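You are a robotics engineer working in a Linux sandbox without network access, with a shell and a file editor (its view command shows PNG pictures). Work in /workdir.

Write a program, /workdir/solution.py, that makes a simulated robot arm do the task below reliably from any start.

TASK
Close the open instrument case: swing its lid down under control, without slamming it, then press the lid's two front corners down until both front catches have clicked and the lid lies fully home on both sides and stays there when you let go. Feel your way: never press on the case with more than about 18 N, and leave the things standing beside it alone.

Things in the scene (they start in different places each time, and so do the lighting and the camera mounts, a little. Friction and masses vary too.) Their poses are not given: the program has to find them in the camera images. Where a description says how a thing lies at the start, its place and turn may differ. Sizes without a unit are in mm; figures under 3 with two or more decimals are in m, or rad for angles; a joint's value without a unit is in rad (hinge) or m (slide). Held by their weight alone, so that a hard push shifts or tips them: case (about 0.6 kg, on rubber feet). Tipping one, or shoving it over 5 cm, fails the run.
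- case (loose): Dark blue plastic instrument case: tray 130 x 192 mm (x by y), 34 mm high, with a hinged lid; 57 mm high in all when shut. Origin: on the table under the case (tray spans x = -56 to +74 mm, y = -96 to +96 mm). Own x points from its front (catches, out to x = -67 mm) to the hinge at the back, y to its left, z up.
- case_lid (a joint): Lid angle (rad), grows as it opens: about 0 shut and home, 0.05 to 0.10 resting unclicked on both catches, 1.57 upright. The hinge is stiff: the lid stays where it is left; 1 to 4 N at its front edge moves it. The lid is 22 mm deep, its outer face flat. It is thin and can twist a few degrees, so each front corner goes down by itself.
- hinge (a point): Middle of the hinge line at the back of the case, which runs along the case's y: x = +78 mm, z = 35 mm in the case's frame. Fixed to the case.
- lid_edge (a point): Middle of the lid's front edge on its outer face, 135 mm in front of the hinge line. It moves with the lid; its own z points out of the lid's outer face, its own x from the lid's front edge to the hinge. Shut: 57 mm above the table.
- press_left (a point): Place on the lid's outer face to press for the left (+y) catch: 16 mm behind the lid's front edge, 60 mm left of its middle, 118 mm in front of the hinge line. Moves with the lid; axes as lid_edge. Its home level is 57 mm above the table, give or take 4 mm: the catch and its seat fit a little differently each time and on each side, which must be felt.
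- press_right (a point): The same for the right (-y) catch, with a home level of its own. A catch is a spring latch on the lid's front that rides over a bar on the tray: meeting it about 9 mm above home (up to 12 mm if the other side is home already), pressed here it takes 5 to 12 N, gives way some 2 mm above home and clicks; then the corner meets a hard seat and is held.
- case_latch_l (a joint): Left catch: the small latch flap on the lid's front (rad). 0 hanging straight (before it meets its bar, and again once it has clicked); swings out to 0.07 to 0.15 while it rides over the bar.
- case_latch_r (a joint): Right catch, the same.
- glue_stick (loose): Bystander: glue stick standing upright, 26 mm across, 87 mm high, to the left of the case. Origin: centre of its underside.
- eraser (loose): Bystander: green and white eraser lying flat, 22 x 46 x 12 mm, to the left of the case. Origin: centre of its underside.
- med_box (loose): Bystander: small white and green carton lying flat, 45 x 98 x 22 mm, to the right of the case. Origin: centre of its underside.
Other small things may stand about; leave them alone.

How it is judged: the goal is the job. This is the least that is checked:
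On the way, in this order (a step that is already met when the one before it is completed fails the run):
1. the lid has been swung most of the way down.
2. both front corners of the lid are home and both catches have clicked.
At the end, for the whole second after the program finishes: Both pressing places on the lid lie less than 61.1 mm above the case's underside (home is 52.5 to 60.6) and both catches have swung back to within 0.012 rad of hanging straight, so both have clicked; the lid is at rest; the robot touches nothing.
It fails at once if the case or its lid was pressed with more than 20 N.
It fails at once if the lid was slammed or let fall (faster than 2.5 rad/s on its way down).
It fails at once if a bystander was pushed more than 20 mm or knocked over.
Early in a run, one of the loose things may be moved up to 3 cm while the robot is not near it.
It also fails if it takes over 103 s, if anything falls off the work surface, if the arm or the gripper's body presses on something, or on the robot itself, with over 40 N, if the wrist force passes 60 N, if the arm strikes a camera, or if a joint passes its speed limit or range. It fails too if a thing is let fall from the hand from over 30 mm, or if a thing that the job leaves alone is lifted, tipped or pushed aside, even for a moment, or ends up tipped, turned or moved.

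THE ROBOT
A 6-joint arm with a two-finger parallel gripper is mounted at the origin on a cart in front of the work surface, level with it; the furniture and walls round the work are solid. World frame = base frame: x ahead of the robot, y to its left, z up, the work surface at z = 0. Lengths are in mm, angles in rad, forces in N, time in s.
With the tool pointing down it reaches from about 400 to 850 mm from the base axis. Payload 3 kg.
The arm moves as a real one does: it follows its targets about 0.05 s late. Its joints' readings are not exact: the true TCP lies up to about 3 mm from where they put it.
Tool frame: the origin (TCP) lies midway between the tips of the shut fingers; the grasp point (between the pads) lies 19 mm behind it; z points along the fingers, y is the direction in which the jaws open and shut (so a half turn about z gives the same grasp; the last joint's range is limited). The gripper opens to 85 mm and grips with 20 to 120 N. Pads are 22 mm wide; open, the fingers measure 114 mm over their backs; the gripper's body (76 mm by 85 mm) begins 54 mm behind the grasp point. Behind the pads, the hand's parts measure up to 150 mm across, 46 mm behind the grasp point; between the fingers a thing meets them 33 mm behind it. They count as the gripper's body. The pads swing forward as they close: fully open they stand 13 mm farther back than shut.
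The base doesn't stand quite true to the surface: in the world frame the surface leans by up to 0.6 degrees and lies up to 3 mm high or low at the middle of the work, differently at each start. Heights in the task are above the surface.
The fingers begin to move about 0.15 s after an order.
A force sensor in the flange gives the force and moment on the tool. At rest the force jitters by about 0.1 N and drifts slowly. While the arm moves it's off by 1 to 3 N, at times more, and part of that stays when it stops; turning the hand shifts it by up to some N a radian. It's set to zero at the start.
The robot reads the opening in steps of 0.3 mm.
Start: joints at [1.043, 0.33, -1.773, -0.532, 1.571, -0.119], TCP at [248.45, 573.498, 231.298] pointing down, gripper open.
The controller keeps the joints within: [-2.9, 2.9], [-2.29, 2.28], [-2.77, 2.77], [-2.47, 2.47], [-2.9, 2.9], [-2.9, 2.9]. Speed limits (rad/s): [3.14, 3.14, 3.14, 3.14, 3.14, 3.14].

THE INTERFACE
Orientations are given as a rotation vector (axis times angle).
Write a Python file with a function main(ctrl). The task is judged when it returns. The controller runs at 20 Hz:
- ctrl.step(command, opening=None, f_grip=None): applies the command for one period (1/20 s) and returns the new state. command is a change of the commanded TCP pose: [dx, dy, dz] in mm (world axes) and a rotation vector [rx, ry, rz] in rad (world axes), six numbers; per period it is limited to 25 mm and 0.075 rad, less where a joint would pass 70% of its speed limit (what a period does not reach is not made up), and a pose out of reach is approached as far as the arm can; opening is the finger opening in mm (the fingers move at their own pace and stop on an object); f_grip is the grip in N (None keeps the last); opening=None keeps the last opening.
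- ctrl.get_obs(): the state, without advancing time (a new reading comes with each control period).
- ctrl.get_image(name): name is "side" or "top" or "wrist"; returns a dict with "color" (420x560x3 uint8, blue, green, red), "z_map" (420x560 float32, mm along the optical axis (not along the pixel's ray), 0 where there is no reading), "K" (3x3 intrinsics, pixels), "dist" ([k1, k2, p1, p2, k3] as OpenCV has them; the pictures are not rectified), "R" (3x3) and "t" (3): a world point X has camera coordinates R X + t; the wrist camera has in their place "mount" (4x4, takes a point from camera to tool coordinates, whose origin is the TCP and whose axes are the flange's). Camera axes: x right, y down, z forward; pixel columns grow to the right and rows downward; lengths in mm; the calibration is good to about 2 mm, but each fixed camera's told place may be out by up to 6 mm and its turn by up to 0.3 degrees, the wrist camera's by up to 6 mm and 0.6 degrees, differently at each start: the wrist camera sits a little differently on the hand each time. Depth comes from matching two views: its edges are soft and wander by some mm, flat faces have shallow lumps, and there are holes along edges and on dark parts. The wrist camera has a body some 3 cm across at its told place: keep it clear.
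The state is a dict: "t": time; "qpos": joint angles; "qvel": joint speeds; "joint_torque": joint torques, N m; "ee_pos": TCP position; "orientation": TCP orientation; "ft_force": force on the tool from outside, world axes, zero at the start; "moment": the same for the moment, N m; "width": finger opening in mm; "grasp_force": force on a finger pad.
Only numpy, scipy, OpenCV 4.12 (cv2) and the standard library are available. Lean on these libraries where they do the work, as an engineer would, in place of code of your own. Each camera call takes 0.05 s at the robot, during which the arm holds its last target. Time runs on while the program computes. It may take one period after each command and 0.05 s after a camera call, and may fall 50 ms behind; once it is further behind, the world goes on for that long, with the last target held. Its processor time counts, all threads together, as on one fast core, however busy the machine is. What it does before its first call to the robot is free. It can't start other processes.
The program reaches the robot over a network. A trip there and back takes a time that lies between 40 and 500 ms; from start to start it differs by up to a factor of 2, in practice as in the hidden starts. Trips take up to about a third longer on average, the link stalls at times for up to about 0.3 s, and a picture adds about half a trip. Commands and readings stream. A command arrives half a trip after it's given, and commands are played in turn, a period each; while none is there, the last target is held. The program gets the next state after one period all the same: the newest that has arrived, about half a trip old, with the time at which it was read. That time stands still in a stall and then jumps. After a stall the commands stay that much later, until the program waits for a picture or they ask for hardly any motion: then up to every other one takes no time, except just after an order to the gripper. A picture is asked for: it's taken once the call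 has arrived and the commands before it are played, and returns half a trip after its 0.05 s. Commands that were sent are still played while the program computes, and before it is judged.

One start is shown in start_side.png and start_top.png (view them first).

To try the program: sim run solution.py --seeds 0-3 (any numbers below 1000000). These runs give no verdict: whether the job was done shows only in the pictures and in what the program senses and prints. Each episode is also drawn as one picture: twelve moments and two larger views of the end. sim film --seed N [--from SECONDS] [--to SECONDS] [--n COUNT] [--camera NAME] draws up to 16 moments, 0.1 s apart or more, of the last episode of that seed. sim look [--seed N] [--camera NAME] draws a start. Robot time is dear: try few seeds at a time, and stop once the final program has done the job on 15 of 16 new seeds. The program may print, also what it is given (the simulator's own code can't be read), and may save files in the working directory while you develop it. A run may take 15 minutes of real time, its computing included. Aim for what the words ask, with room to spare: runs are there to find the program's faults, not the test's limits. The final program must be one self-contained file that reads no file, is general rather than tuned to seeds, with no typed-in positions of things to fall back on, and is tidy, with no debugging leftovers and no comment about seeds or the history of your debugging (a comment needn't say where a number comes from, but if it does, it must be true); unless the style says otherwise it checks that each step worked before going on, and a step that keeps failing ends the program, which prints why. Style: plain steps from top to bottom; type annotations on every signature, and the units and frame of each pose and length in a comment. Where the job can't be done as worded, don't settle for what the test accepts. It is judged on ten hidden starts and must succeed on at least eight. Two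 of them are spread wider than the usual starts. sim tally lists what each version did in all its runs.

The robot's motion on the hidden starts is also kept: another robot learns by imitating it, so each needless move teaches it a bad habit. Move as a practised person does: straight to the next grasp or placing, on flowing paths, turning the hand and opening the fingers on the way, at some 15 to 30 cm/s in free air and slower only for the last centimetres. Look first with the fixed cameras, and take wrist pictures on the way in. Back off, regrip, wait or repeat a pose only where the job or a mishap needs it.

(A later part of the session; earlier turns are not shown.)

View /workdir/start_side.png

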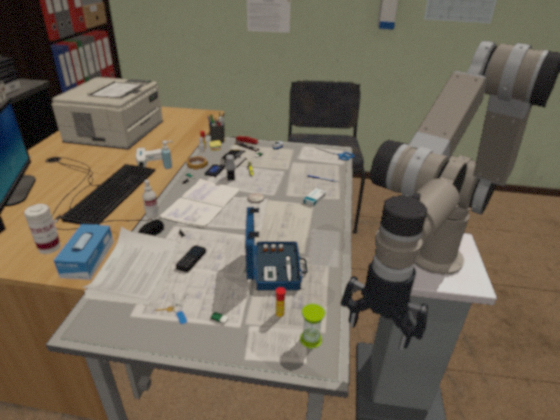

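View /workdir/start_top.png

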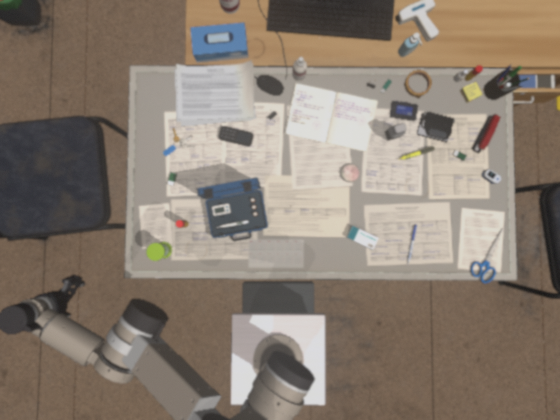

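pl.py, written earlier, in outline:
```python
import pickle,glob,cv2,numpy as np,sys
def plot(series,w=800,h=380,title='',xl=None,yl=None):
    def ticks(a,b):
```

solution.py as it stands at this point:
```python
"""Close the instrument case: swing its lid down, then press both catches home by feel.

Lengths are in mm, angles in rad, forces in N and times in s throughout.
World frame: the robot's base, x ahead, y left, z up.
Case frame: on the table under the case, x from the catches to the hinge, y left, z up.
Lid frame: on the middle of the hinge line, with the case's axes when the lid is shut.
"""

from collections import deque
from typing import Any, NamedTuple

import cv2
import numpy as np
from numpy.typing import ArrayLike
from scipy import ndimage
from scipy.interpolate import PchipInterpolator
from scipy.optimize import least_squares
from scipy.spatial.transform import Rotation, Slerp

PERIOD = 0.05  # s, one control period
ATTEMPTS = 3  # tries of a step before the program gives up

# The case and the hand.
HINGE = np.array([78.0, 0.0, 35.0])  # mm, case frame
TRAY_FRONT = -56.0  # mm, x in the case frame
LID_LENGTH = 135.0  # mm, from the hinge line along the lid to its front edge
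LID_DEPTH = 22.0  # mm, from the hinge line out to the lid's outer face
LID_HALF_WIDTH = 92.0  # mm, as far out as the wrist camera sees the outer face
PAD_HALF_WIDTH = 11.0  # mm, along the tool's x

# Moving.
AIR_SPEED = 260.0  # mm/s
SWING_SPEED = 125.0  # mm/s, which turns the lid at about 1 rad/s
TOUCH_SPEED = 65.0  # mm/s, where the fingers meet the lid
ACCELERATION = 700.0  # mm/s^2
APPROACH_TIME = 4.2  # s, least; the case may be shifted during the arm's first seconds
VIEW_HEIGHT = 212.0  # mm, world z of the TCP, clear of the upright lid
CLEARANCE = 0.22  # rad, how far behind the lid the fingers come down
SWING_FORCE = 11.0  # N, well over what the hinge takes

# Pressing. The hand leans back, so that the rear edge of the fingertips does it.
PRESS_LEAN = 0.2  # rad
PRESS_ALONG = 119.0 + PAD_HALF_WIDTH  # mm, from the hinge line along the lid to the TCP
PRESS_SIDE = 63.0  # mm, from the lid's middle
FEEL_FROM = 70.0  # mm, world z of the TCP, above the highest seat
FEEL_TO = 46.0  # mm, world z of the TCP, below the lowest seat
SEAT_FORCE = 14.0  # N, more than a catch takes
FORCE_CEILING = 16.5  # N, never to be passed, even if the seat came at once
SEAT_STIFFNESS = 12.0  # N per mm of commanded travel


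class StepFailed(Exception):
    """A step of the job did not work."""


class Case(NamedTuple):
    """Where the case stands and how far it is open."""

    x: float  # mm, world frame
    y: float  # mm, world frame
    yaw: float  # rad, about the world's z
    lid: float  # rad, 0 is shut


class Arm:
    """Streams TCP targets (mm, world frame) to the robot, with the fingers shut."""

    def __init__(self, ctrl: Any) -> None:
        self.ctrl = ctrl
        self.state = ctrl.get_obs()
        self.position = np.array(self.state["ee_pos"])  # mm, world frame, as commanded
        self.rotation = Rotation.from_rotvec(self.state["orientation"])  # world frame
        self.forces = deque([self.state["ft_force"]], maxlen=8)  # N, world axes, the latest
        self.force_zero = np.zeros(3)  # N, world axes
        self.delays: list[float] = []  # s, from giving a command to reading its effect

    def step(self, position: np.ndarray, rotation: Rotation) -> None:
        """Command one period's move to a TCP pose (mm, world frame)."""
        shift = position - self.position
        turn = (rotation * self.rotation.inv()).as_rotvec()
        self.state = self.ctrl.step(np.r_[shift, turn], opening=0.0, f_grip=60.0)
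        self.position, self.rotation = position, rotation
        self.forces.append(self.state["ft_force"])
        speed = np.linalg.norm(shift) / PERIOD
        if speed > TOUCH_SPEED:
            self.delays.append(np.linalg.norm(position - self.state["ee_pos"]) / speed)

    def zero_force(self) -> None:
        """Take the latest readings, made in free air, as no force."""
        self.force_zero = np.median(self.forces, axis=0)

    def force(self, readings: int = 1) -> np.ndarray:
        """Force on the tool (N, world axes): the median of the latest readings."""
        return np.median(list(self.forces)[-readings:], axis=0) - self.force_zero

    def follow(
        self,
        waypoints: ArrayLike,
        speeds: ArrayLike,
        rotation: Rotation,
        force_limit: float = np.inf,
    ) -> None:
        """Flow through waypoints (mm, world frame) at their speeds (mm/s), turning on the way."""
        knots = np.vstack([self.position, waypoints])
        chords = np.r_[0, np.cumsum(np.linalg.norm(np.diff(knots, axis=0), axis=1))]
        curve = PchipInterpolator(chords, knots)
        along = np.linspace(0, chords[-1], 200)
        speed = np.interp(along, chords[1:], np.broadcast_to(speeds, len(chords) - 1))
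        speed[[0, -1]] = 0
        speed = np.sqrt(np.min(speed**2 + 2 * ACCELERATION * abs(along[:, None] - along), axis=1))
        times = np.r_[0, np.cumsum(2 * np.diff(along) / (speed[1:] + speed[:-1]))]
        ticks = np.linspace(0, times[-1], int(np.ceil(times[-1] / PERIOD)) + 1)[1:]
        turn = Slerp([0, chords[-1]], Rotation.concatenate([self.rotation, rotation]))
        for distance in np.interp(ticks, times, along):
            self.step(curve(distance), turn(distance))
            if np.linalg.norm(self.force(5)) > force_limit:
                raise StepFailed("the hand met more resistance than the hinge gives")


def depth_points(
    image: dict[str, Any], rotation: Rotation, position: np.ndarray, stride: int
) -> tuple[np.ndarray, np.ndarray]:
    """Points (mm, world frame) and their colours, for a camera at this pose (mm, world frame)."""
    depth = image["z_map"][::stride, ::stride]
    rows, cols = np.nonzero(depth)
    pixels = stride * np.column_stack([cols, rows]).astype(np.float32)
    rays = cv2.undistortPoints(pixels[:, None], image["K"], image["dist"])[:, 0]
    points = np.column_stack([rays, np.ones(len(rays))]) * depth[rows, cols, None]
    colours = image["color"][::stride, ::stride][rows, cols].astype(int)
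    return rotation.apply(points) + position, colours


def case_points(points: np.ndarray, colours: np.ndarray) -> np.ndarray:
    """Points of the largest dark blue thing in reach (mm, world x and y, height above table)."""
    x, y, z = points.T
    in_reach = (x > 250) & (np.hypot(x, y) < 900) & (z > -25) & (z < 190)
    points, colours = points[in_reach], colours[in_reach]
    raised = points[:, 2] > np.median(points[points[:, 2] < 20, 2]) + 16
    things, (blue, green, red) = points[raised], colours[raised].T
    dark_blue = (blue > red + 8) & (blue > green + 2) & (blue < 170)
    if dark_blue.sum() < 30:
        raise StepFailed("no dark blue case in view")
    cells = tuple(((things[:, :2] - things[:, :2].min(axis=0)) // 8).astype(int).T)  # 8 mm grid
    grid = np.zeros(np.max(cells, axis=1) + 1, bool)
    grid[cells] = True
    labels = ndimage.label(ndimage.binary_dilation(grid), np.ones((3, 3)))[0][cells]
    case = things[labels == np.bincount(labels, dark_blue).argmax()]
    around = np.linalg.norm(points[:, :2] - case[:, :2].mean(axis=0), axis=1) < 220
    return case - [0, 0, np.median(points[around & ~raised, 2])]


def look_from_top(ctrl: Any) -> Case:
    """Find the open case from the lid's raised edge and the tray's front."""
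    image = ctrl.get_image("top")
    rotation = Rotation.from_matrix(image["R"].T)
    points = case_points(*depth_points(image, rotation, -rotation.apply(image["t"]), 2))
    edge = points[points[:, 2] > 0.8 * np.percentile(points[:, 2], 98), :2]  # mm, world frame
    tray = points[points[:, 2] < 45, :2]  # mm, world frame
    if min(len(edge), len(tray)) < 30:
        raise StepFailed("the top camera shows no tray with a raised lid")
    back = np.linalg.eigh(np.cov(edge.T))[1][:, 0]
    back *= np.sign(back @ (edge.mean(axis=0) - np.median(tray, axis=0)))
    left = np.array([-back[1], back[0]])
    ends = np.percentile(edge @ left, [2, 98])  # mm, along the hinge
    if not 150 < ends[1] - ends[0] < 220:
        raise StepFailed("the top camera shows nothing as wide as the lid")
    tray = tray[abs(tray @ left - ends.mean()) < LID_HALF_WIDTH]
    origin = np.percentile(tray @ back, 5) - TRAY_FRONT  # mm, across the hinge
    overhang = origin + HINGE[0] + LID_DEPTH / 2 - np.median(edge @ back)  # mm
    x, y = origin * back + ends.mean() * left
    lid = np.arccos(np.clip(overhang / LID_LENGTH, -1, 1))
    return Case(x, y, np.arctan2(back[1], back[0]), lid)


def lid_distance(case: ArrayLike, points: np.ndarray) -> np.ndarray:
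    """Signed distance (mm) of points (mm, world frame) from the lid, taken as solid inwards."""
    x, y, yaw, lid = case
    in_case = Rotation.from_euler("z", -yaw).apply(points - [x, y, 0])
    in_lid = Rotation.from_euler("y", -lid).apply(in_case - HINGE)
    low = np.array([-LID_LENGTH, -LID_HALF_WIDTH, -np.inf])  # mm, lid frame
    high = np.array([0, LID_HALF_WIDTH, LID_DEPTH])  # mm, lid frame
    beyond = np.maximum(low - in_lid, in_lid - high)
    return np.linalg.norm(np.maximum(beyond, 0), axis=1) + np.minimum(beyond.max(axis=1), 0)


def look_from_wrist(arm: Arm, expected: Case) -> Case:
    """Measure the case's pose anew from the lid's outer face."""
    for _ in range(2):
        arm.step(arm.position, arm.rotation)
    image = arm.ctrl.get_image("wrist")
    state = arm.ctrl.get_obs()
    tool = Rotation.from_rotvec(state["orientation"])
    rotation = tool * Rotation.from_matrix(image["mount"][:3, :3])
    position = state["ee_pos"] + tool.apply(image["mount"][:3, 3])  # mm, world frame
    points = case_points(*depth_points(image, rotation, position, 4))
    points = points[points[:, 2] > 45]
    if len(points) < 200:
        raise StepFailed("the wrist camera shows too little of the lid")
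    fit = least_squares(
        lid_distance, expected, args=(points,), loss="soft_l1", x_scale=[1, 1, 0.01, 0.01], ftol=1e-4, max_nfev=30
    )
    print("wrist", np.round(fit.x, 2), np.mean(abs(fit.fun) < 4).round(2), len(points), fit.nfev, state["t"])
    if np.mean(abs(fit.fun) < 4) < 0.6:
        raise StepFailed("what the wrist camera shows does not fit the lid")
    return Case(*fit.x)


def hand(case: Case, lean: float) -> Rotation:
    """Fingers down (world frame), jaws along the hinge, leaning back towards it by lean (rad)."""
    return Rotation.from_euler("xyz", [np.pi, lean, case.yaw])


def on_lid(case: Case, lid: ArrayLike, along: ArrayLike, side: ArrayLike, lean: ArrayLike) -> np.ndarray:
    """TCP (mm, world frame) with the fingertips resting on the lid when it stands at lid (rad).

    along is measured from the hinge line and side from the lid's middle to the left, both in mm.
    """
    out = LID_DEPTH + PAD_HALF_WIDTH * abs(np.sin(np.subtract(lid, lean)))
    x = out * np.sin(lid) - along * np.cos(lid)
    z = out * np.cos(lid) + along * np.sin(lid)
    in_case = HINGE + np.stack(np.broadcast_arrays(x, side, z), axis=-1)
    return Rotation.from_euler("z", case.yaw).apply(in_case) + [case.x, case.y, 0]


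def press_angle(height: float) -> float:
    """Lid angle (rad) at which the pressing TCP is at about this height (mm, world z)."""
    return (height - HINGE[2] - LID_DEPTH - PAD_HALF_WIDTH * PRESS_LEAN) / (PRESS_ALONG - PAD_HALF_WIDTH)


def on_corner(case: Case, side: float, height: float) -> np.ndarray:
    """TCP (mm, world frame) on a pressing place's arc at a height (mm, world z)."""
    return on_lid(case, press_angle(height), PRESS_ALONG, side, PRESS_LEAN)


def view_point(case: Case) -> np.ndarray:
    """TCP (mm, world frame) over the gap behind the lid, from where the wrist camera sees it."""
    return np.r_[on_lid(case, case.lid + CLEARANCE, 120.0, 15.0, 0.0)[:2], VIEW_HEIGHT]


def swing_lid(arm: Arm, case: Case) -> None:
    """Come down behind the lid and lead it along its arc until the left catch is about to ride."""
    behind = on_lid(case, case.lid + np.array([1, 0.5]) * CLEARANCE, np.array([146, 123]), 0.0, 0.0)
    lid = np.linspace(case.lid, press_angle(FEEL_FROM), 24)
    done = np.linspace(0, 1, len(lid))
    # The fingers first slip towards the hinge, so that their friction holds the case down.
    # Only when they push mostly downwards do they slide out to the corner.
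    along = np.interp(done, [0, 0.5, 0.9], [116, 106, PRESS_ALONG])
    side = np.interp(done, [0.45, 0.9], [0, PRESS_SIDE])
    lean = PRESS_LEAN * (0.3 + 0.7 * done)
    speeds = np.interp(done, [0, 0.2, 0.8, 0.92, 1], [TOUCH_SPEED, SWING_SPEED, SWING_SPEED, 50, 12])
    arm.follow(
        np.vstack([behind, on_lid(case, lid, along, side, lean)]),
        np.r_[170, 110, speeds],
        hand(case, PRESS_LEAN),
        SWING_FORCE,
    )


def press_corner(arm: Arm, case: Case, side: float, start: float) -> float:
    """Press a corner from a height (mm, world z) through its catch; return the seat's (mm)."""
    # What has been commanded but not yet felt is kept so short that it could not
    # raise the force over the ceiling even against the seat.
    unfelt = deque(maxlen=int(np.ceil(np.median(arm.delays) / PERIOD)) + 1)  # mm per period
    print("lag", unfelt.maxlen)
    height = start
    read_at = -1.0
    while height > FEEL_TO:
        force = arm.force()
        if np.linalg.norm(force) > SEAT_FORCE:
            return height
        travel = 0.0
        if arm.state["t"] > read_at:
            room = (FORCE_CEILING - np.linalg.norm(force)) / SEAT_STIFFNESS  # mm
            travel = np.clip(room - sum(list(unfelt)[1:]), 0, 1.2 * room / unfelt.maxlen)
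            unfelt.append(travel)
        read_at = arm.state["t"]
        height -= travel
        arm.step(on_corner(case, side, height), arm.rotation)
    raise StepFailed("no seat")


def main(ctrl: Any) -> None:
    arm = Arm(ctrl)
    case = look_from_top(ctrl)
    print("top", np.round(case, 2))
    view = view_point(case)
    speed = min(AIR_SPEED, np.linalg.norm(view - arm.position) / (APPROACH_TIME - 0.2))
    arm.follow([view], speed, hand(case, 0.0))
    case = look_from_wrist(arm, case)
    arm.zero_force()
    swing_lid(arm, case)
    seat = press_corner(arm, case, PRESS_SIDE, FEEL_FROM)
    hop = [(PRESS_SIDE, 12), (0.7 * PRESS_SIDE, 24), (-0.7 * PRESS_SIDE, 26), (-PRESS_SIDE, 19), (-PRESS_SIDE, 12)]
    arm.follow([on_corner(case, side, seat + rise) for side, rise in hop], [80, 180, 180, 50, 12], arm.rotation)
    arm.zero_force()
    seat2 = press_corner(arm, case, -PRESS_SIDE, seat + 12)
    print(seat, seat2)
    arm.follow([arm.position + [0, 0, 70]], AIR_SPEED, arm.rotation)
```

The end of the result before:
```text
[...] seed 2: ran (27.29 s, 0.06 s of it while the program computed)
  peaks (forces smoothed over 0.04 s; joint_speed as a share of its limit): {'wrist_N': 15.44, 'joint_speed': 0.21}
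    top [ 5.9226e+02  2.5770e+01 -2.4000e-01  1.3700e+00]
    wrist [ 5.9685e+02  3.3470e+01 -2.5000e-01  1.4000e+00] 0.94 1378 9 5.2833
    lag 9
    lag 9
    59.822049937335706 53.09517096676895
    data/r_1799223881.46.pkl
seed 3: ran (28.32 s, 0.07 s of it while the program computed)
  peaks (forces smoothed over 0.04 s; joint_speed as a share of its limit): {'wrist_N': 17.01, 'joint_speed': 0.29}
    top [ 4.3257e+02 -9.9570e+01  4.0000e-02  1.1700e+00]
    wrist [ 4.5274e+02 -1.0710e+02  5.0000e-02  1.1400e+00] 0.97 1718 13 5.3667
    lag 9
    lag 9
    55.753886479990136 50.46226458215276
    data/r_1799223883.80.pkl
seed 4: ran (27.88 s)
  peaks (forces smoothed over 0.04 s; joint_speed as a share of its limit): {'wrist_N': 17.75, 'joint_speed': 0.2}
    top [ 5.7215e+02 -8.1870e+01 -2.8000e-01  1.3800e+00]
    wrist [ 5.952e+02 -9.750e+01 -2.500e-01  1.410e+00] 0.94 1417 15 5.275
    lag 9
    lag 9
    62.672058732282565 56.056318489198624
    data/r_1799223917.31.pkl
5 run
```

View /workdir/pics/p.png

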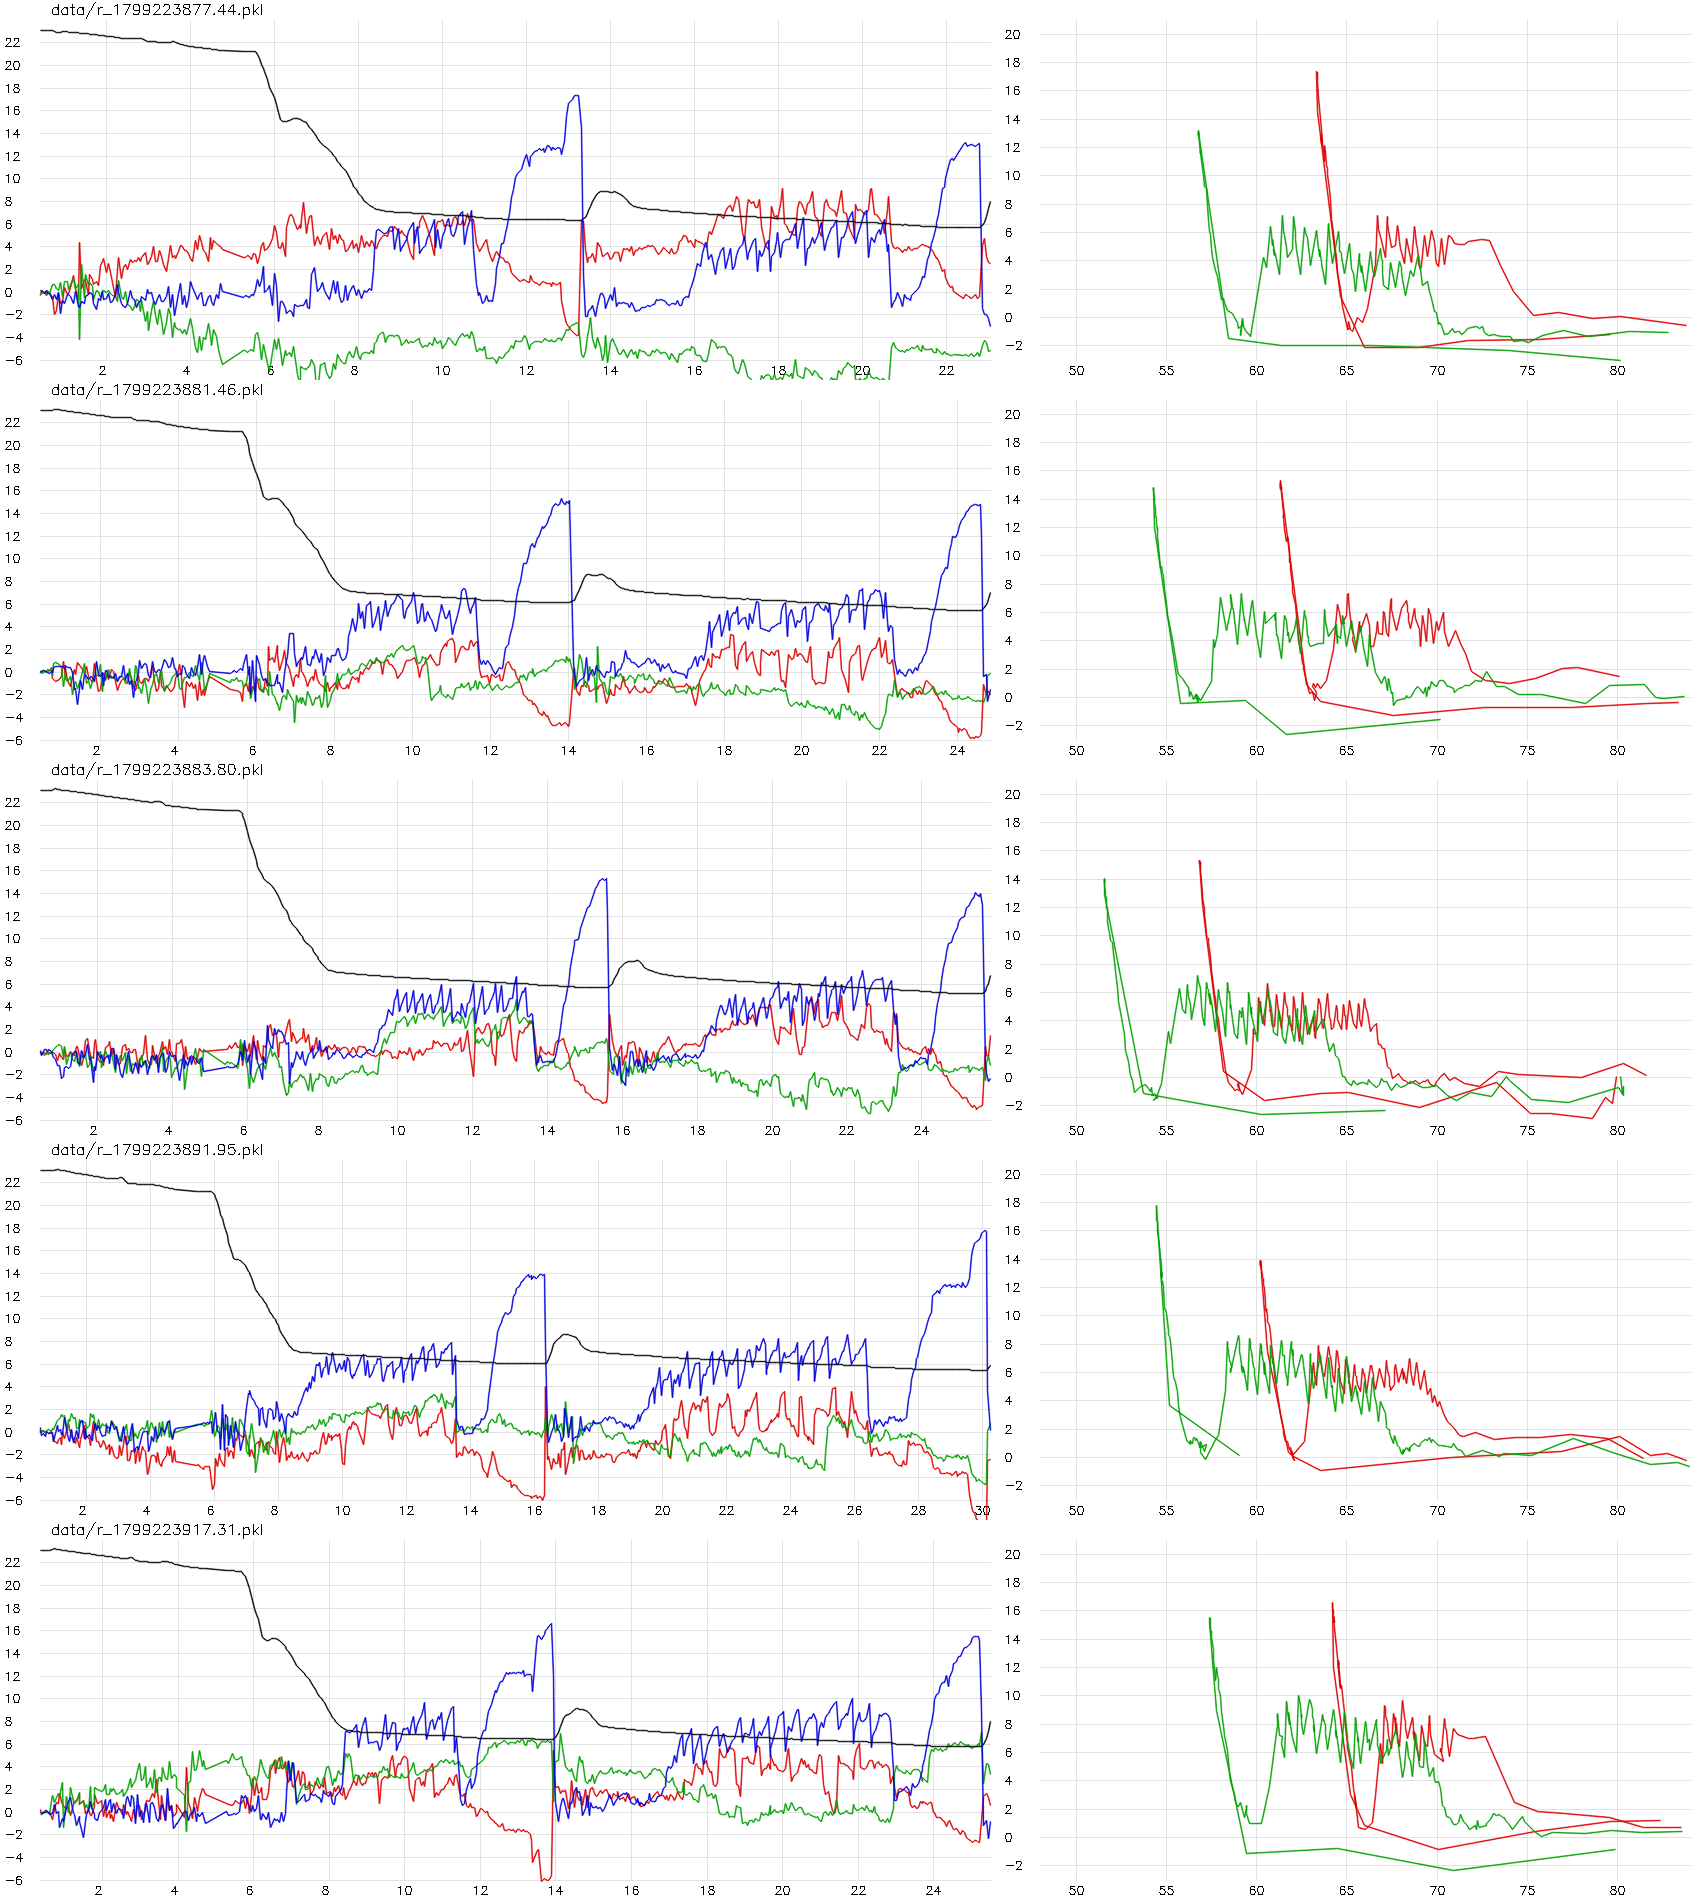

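```bash
cd /workdir; cat > chk.py <<'E'
from solution import *
from pl import *
np.set_printoptions(precision=1,suppress=True,linewidth=200)
ims=[]
for f in sorted(glob.glob('data/r_*'))[-int(sys.argv[1]):]:
    L=load(f);n,im,o,i=L['imgs'][-1]
    tool=Rotation.from_rotvec(o['orientation']);A,col=depth_points(im,tool*Rotation.from_matrix(im['mount'][:3,:3]),o['ee_pos']+tool.apply(im['mount'][:3,3]),2)
    x=tool.apply([1,0,0]);R=Rotation.from_euler('z',-np.arctan2(x[1],x[0]));A=R.apply(A-[*o['ee_pos'][:2],0])
    blue=(col[:,0]>col[:,2]+15)&(A[:,2]>45)&(A[:,2]<80)&(abs(A[:,0]-60)<100)&(abs(A[:,1]-60)<130)
    B=A[blue];x0,x1=np.percentile(B[:,0],[.3,99]);y0,y1=np.percentile(B[:,1],[.5,99.5]);ym=(y0+y1)/2
    def plane(Q):
        M=np.c_[Q[:,:2],np.ones(len(Q))];k=np.ones(len(Q),bool)
        for _ in range(4): c=np.linalg.lstsq(M[k],Q[k,2])[0];k=abs(M@c-Q[:,2])<2.5
        return c
    T=plane(A[(abs(A[:,2]-np.median(A[abs(A[:,2])<20,2]))<6)&(np.hypot(A[:,0]-50,A[:,1]-ym)<200)])
    h=lambda x,y:np.median(B[np.hypot(B[:,0]-x,B[:,1]-y)<18,2])-T@[x,y,1]
    print(f[-10:],'front,back,sides',np.array([x0,x1,y0,y1]),'front L,R',np.array([h(x0+22,ym+60),h(x0+22,ym-60)]),'back L,R',np.array([h(x1-22,ym+60),h(x1-22,ym-60)]))
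    ims.append(im['color'])
ims+= [ims[0]*0]*(-len(ims)%4)
cv2.imwrite('pics/w.png',cv2.resize(np.vstack([np.hstack(ims[i:i+4]) for i in range(0,len(ims),4)]),None,fx=.8,fy=.8))
E
python3 chk.py 7
```

View /workdir/pics/w.png

```text
036.61.pkl front,back,sides [-34.2  99.5 -60.2 129.5] front L,R [58.2 56.7] back L,R [56.8 55.2]
060.01.pkl front,back,sides [-12.5 116.3 -60.8 127.3] front L,R [57.9 52. ] back L,R [58.3 52.4]
877.44.pkl front,back,sides [ -1.3 126.9 -31.3 156.8] front L,R [58.2 52.3] back L,R [58.4 52.4]
881.46.pkl front,back,sides [ -2.1 126.3 -33.4 154.9] front L,R [58.6 52.4] back L,R [58.7 52.4]
883.80.pkl front,back,sides [ -0.2 127.  -32.1 155.5] front L,R [58.2 53. ] back L,R [58.  52.7]
891.95.pkl front,back,sides [ -1.4 126.  -31.3 155.9] front L,R [57.9 51.9] back L,R [58.2 52.2]
917.31.pkl front,back,sides [ -3.8 125.  -30.9 156.9] front L,R [58.9 51.7] back L,R [59.  51.7]
```

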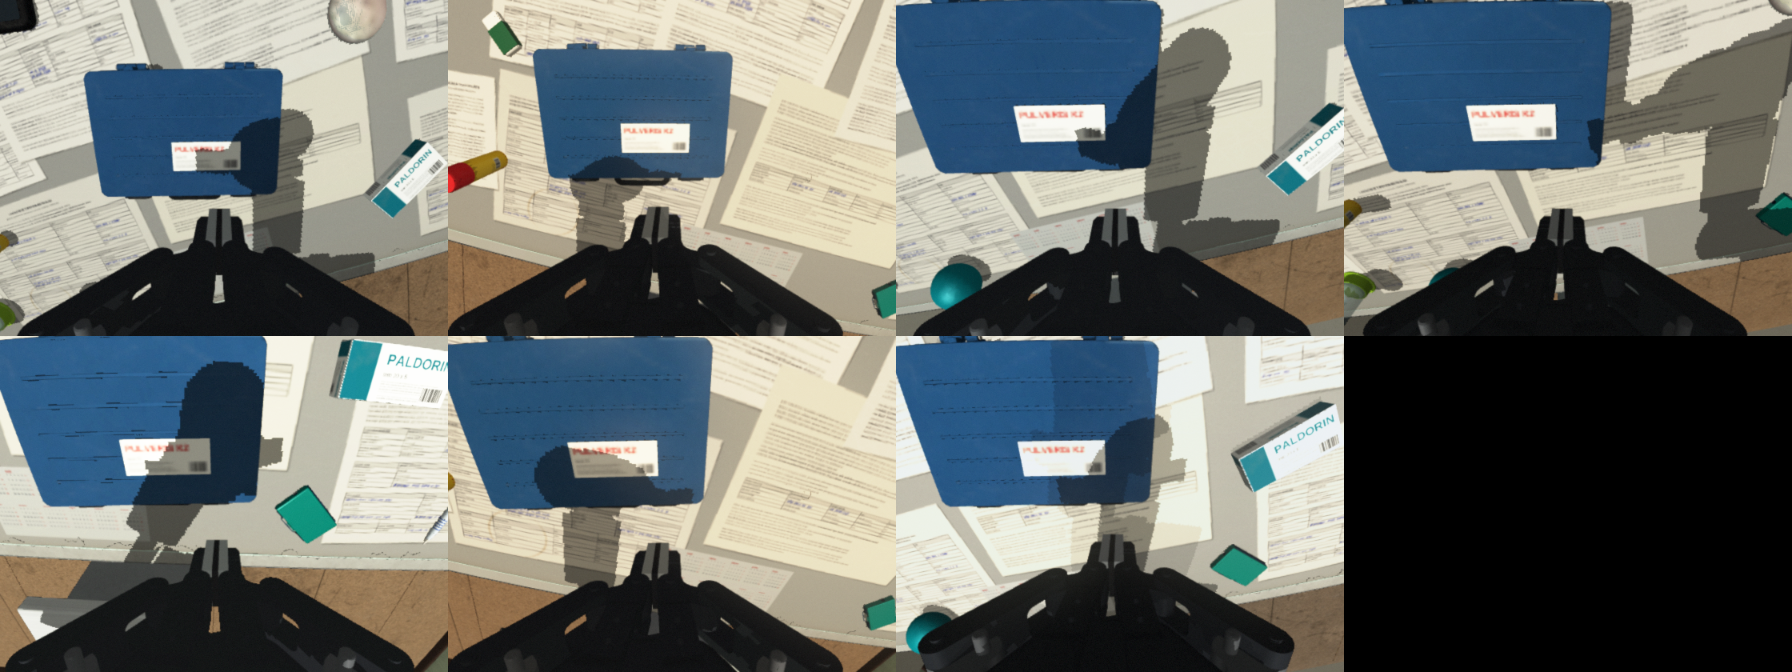

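```bash
cd /workdir; python3 - <<'E'
s=open('solution.py').read()
a=s.index('# Pressing. The hand'); b=s.index('class StepFailed')
s=s[:a]+'''# Pressing. The hand leans back, so that the rear edge of the fingertips does it.
PRESS_LEAN = 0.2  # rad
PRESS_ALONG = 118.0 + PAD_HALF_WIDTH  # mm, from the hinge line along the lid to the TCP
PRESS_SIDE = 58.0  # mm, from the lid's middle to the TCP
PRESS_DRIFT = (-0.16, 0.1)  # mm per mm down, case frame: a corner moves to the front and outwards
FEEL_FROM = 0.13  # rad, lid angle from which the first corner is pressed by feel
LOWEST_SEAT = 44.0  # mm, world z of the TCP, with room for the table's and the arm's errors
CLICK_DROP = 3.0  # N, least lasting fall of the force when a catch gives way
CLICK_TO_SEAT = 5.0  # mm, most travel from a click to a firmly felt seat
SEAT_FORCE = (8.0, 13.5)  # N, least and most that counts as the seat; no catch takes the most
OVERSHOOT = 3.0  # N, how far the force may pass the seat force
SEAT_STIFFNESS = 10.0  # N per mm of commanded travel
LEFT, RIGHT = 1, -1  # sign of y in the case frame


'''+s[b:]
a=s.index('def look_from_wrist')
s=s[:a]+'''def look_from_wrist(arm: Arm, expected: Case) -> Case:
    """Measure the case's pose and the lid's angle anew from the lid's outer face."""
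    for _ in range(2):  # lets the arm catch up with its target
        arm.step(arm.position, arm.rotation)
    image = arm.ctrl.get_image("wrist")
    state = arm.ctrl.get_obs()
    tool = Rotation.from_rotvec(state["orientation"])
    rotation = tool * Rotation.from_matrix(image["mount"][:3, :3])
    position = state["ee_pos"] + tool.apply(image["mount"][:3, 3])  # mm, world frame
    points = case_points(*depth_points(image, rotation, position, stride=4))  # mm, world frame
    points = points[points[:, 2] > ABOVE_TRAY]
    if len(points) < 200:
        raise StepFailed("the wrist camera shows too little of the lid")
    for lid in (expected.lid, 1.4, 0.1):
        fit = least_squares(
            lid_distance,
            expected._replace(lid=lid),
            args=(points,),
            loss="soft_l1",
            x_scale=[1, 1, 0.01, 0.01],
            ftol=1e-4,
            max_nfev=30,
        )
        found = Case(*fit.x)
        shift = np.hypot(found.x - expected.x, found.y - expected.y)  # mm
        if np.mean(abs(fit.fun) < 4) > 0.7 and shift < 70:
            return found
    raise StepFailed("what the wrist camera shows does not fit the lid")


def hand(case: Case, lean: float) -> Rotation:
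    """Fingers down (world frame), jaws along the hinge, leaning back towards it by lean (rad)."""
    return Rotation.from_euler("xyz", [np.pi, lean, case.yaw])


def on_lid(case: Case, lid: ArrayLike, along: ArrayLike, side: ArrayLike) -> np.ndarray:
    """TCP (mm, world frame) with the fingertips on the outer face of a lid at angle lid (rad).

    along is measured from the hinge line and side from the lid's middle to the left, both in mm.
    """
    out = LID_DEPTH + PAD_HALF_WIDTH * abs(np.sin(np.subtract(lid, PRESS_LEAN)))  # mm, lid frame
    x = out * np.sin(lid) - along * np.cos(lid)  # mm, case axes, from the hinge
    z = out * np.cos(lid) + along * np.sin(lid)  # mm, case axes, from the hinge
    in_case = HINGE + np.stack(np.broadcast_arrays(x, side, z), axis=-1)  # mm, case frame
    return Rotation.from_euler("z", case.yaw).apply(in_case) + [case.x, case.y, 0]


def view_point(case: Case) -> np.ndarray:
    """TCP (mm, world frame) above the place where the fingers come down behind the lid."""
    return np.r_[on_lid(case, case.lid + CLEARANCE, 120.0, 15.0)[:2], VIEW_HEIGHT]


def approach(arm: Arm, case: Case) -> None:
    """Go straight to the view point, paced to arrive when the case can be trusted to stay put."""
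    goal = view_point(case)  # mm, world frame
    speed = min(AIR_SPEED, np.linalg.norm(goal - arm.position) / APPROACH_TIME)  # mm/s
    arm.follow([goal], speed, hand(case, 0.0))


def swing_lid(arm: Arm, case: Case) -> None:
    """Come down behind the lid and lead it along its arc, ending on its left pressing place."""
    start = max(case.lid, 2 * FEEL_FROM)  # rad
    lid = np.r_[start + CLEARANCE, start + CLEARANCE / 2, np.linspace(start, FEEL_FROM, 24)]
    # While the lid is steep the fingers slip towards the hinge, so that their friction holds
    # the case down. Only once they push mostly downwards do they slide out to the corner.
    along = np.interp(lid, [0.25, 0.75, 1.5], [PRESS_ALONG, 103, 118])  # mm, from the hinge line
    along[:2] += [28, 6]  # the way in, round the lid's edge
    side = np.interp(lid, [0.22, 0.8], [LEFT * PRESS_SIDE, 0])  # mm, from the lid's middle
    speeding_up = np.interp(lid - start, [-0.25, 0, CLEARANCE], [SWING_SPEED, TOUCH_SPEED, 170])
    slowing_down = np.interp(lid - FEEL_FROM, [0, 0.08, 0.25, 1], [12, 50, SWING_SPEED, AIR_SPEED])
    speeds = np.minimum(speeding_up, slowing_down)  # mm/s
    arm.follow(on_lid(case, lid, along, side), speeds, hand(case, PRESS_LEAN), SWING_FORCE)


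def catch_gave_way(pushes: list[float]) -> bool:
    """Whether the last of these forces (N) lie far below those before, as after a click.

    A catch rides over its bar in jerks, but the force comes back after those within 0.2 s.
    """
    return len(pushes) >= 10 and max(pushes[-4:]) < np.median(pushes[-14:-4]) - CLICK_DROP


def press_corner(arm: Arm, case: Case, side: int) -> bool:
    """Press the corner under the fingers down onto its seat; return whether a click was felt.

    The travel that has been commanded but not yet felt is kept so short that even the
    seat could not raise the force more than OVERSHOOT over the force sought.
    """
    forward, outward = PRESS_DRIFT
    direction = Rotation.from_euler("z", case.yaw).apply([forward, side * outward, -1])  # world
    unfelt = deque([0.0], maxlen=int(np.ceil(np.median(arm.delays) / PERIOD)) + 1)  # mm a period
    pushes: list[float] = []  # N, world z, one for each new reading
    click_height, firm_force = np.inf, SEAT_FORCE[1]  # mm, world z; N
    read_at = -np.inf  # s
    while arm.position[2] > LOWEST_SEAT:
        travel = 0.0  # mm; the arm holds still while the link stalls
        if arm.state["t"] > read_at:
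            read_at = arm.state["t"]
            force = arm.force()
            pushes.append(force[2])
            if catch_gave_way(pushes):
                click_height, firm_force = arm.position[2], np.clip(max(pushes) + 2, *SEAT_FORCE)
            clicked = click_height - arm.position[2] < CLICK_TO_SEAT
            sought = firm_force if clicked else SEAT_FORCE[1]  # N
            if force[2] > sought or np.linalg.norm(force) > SEAT_FORCE[1] + 1:
                return clicked
            room = (sought + OVERSHOOT - force[2]) / SEAT_STIFFNESS  # mm
            travel = np.clip(room - sum(unfelt) + unfelt[0], 0, 1.2 * room / unfelt.maxlen)
            unfelt.append(travel)
        arm.step(arm.position + travel * direction, arm.rotation)
    raise StepFailed("the fingers came down without meeting the lid's seat")


def cross_to_right_corner(arm: Arm, case: Case) -> None:
    """Hop from the seated left corner to just above the highest place the right seat can be."""
    sides = PRESS_SIDE * np.array([LEFT, 0.7 * LEFT, 0.7 * RIGHT, RIGHT, RIGHT])  # mm, case frame
    path = on_lid(case, 0.08, PRESS_ALONG, sides)  # mm, world frame
    path[:, 2] = arm.position[2] + np.array([12, 23, 25, 18, 11])
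    arm.follow(path, [80, 200, 200, 50, 12], arm.rotation)


def rise_to(arm: Arm, height: float) -> None:
    """Lift the hand straight up to a height (mm, world z), unless it is there already."""
    if arm.position[2] < height - 1:
        arm.follow([np.r_[arm.position[:2], height]], AIR_SPEED, arm.rotation)


def find_case(ctrl: Any) -> Case:
    """Look from the top until the case is found."""
    for _ in range(ATTEMPTS):
        try:
            return look_from_top(ctrl)
        except StepFailed as reason:
            print(f"Case not found: {reason}.")
    raise StepFailed("the case cannot be found")


def close_case(arm: Arm, case: Case) -> None:
    """From the view point: measure the lid, swing it down and press both corners home."""
    for _ in range(ATTEMPTS):
        try:
            case = look_from_wrist(arm, case)
            arm.zero_force()
            swing_lid(arm, case)
            left_clicked = press_corner(arm, case, LEFT)
            cross_to_right_corner(arm, case)
            right_clicked = press_corner(arm, case, RIGHT)
            rise_to(arm, PARK_HEIGHT)
            print(f"Both corners are seated. Click felt: left {left_clicked}, right {right_clicked}.")
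            return
        except StepFailed as reason:
            print(f"Case not closed: {reason}.")
            case = case._replace(lid=0.8)  # half open: the view for this shows the lid at any angle
            rise_to(arm, VIEW_HEIGHT)
            arm.follow([view_point(case)], AIR_SPEED, hand(case, 0.0))
    raise StepFailed("the case would not close")


def main(ctrl: Any) -> None:
    """Find the case, go to it and close it."""
    arm = Arm(ctrl)
    try:
        case = find_case(ctrl)
        approach(arm, case)
        close_case(arm, case)
    except StepFailed as reason:
        print(f"Giving up: {reason}.")
'''
s=s.replace("APPROACH_TIME = 4.2","APPROACH_TIME = 4.0").replace("CLEARANCE = 0.22","PARK_HEIGHT = 125.0  # mm, world z of the TCP, clear of the shut case\nCLEARANCE = 0.22")
s=s.replace("LID_LENGTH = 135.0","ABOVE_TRAY = 45.0  # mm above the table, over the tray and what lies in it\nLID_LENGTH = 135.0").replace("points[:, 2] < 45,","points[:, 2] < ABOVE_TRAY,")
s=s.replace('image["t"]), 2))','image["t"]), stride=2))')
s=s.replace("        curve = PchipInterpolator(chords, knots)\n","        if chords[-1] < 1:\n            return\n        curve = PchipInterpolator(chords, knots)\n")
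s=s.replace('''    """Lift the hand straight up to a height (mm, world z), unless it is there already."""
    if arm.position[2] < height - 1:
        arm.follow(''','''    """Lift the hand straight up to a height (mm, world z)."""
    arm.follow(''')
open('solution.py','w').write(s)
E
cat > go.sh <<'E'
cat solution.py wrap.py > dev.py; sim run dev.py --seeds $1 | grep -v -e drawn -e printed: ; python3 pl.py $2; python3 chk.py $2
E
sh go.sh 4-8 5
```

View /workdir/pics/p.png

```text
seed 4: ran (27.32 s, 0.07 s of it while the program computed)
  peaks (forces smoothed over 0.04 s; joint_speed as a share of its limit): {'wrist_N': 16.65, 'joint_speed': 0.2}
    Both corners are seated. Click felt: left True, right True.
    data/r_1799224129.68.pkl
seed 5: ran (26.63 s)
  peaks (forces smoothed over 0.04 s; joint_speed as a share of its limit): {'wrist_N': 11.31, 'joint_speed': 0.21}
    Both corners are seated. Click felt: left True, right True.
    data/r_1799224130.04.pkl
seed 6: ran (25.94 s, 0.1 s of it while the program computed)
  peaks (forces smoothed over 0.04 s; joint_speed as a share of its limit): {'wrist_N': 16.63, 'joint_speed': 0.3}
    Both corners are seated. Click felt: left True, right True.
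    data/r_1799224129.87.pkl
seed 7: ran (26.41 s)
  peaks (forces smoothed over 0.04 s; joint_speed as a share of its limit): {'wrist_N': 18.25, 'joint_speed': 0.25}
    Both corners are seated. Click felt: left True, right True.
    data/r_1799224131.20.pkl
seed 8: ran (31.21 s)
  peaks (forces smoothed over 0.04 s; joint_speed as a share of its limit): {'wrist_N': 16.61, 'joint_speed': 0.28}
    Both corners are seated. Click felt: left True, right True.
    data/r_1799224176.81.pkl
5 run
129.68.pkl front,back,sides [ -5.  123.9 -34.  153.9] front L,R [58.9 51.6] back L,R [59.  51.7]
129.87.pkl front,back,sides [ -3.4 125.9 -34.7 153.7] front L,R [57.4 53.7] back L,R [57.4 53.5]
130.04.pkl front,back,sides [ -3.1 125.4 -35.3 152.6] front L,R [58.  53.1] back L,R [57.9 52.9]
131.20.pkl front,back,sides [ -2.3 126.1 -33.3 154. ] front L,R [58.6 52.8] back L,R [58.3 52.5]
176.81.pkl front,back,sides [ -3.1 125.4 -35.  152.5] front L,R [58.  52.7] back L,R [58.  52.6]
```

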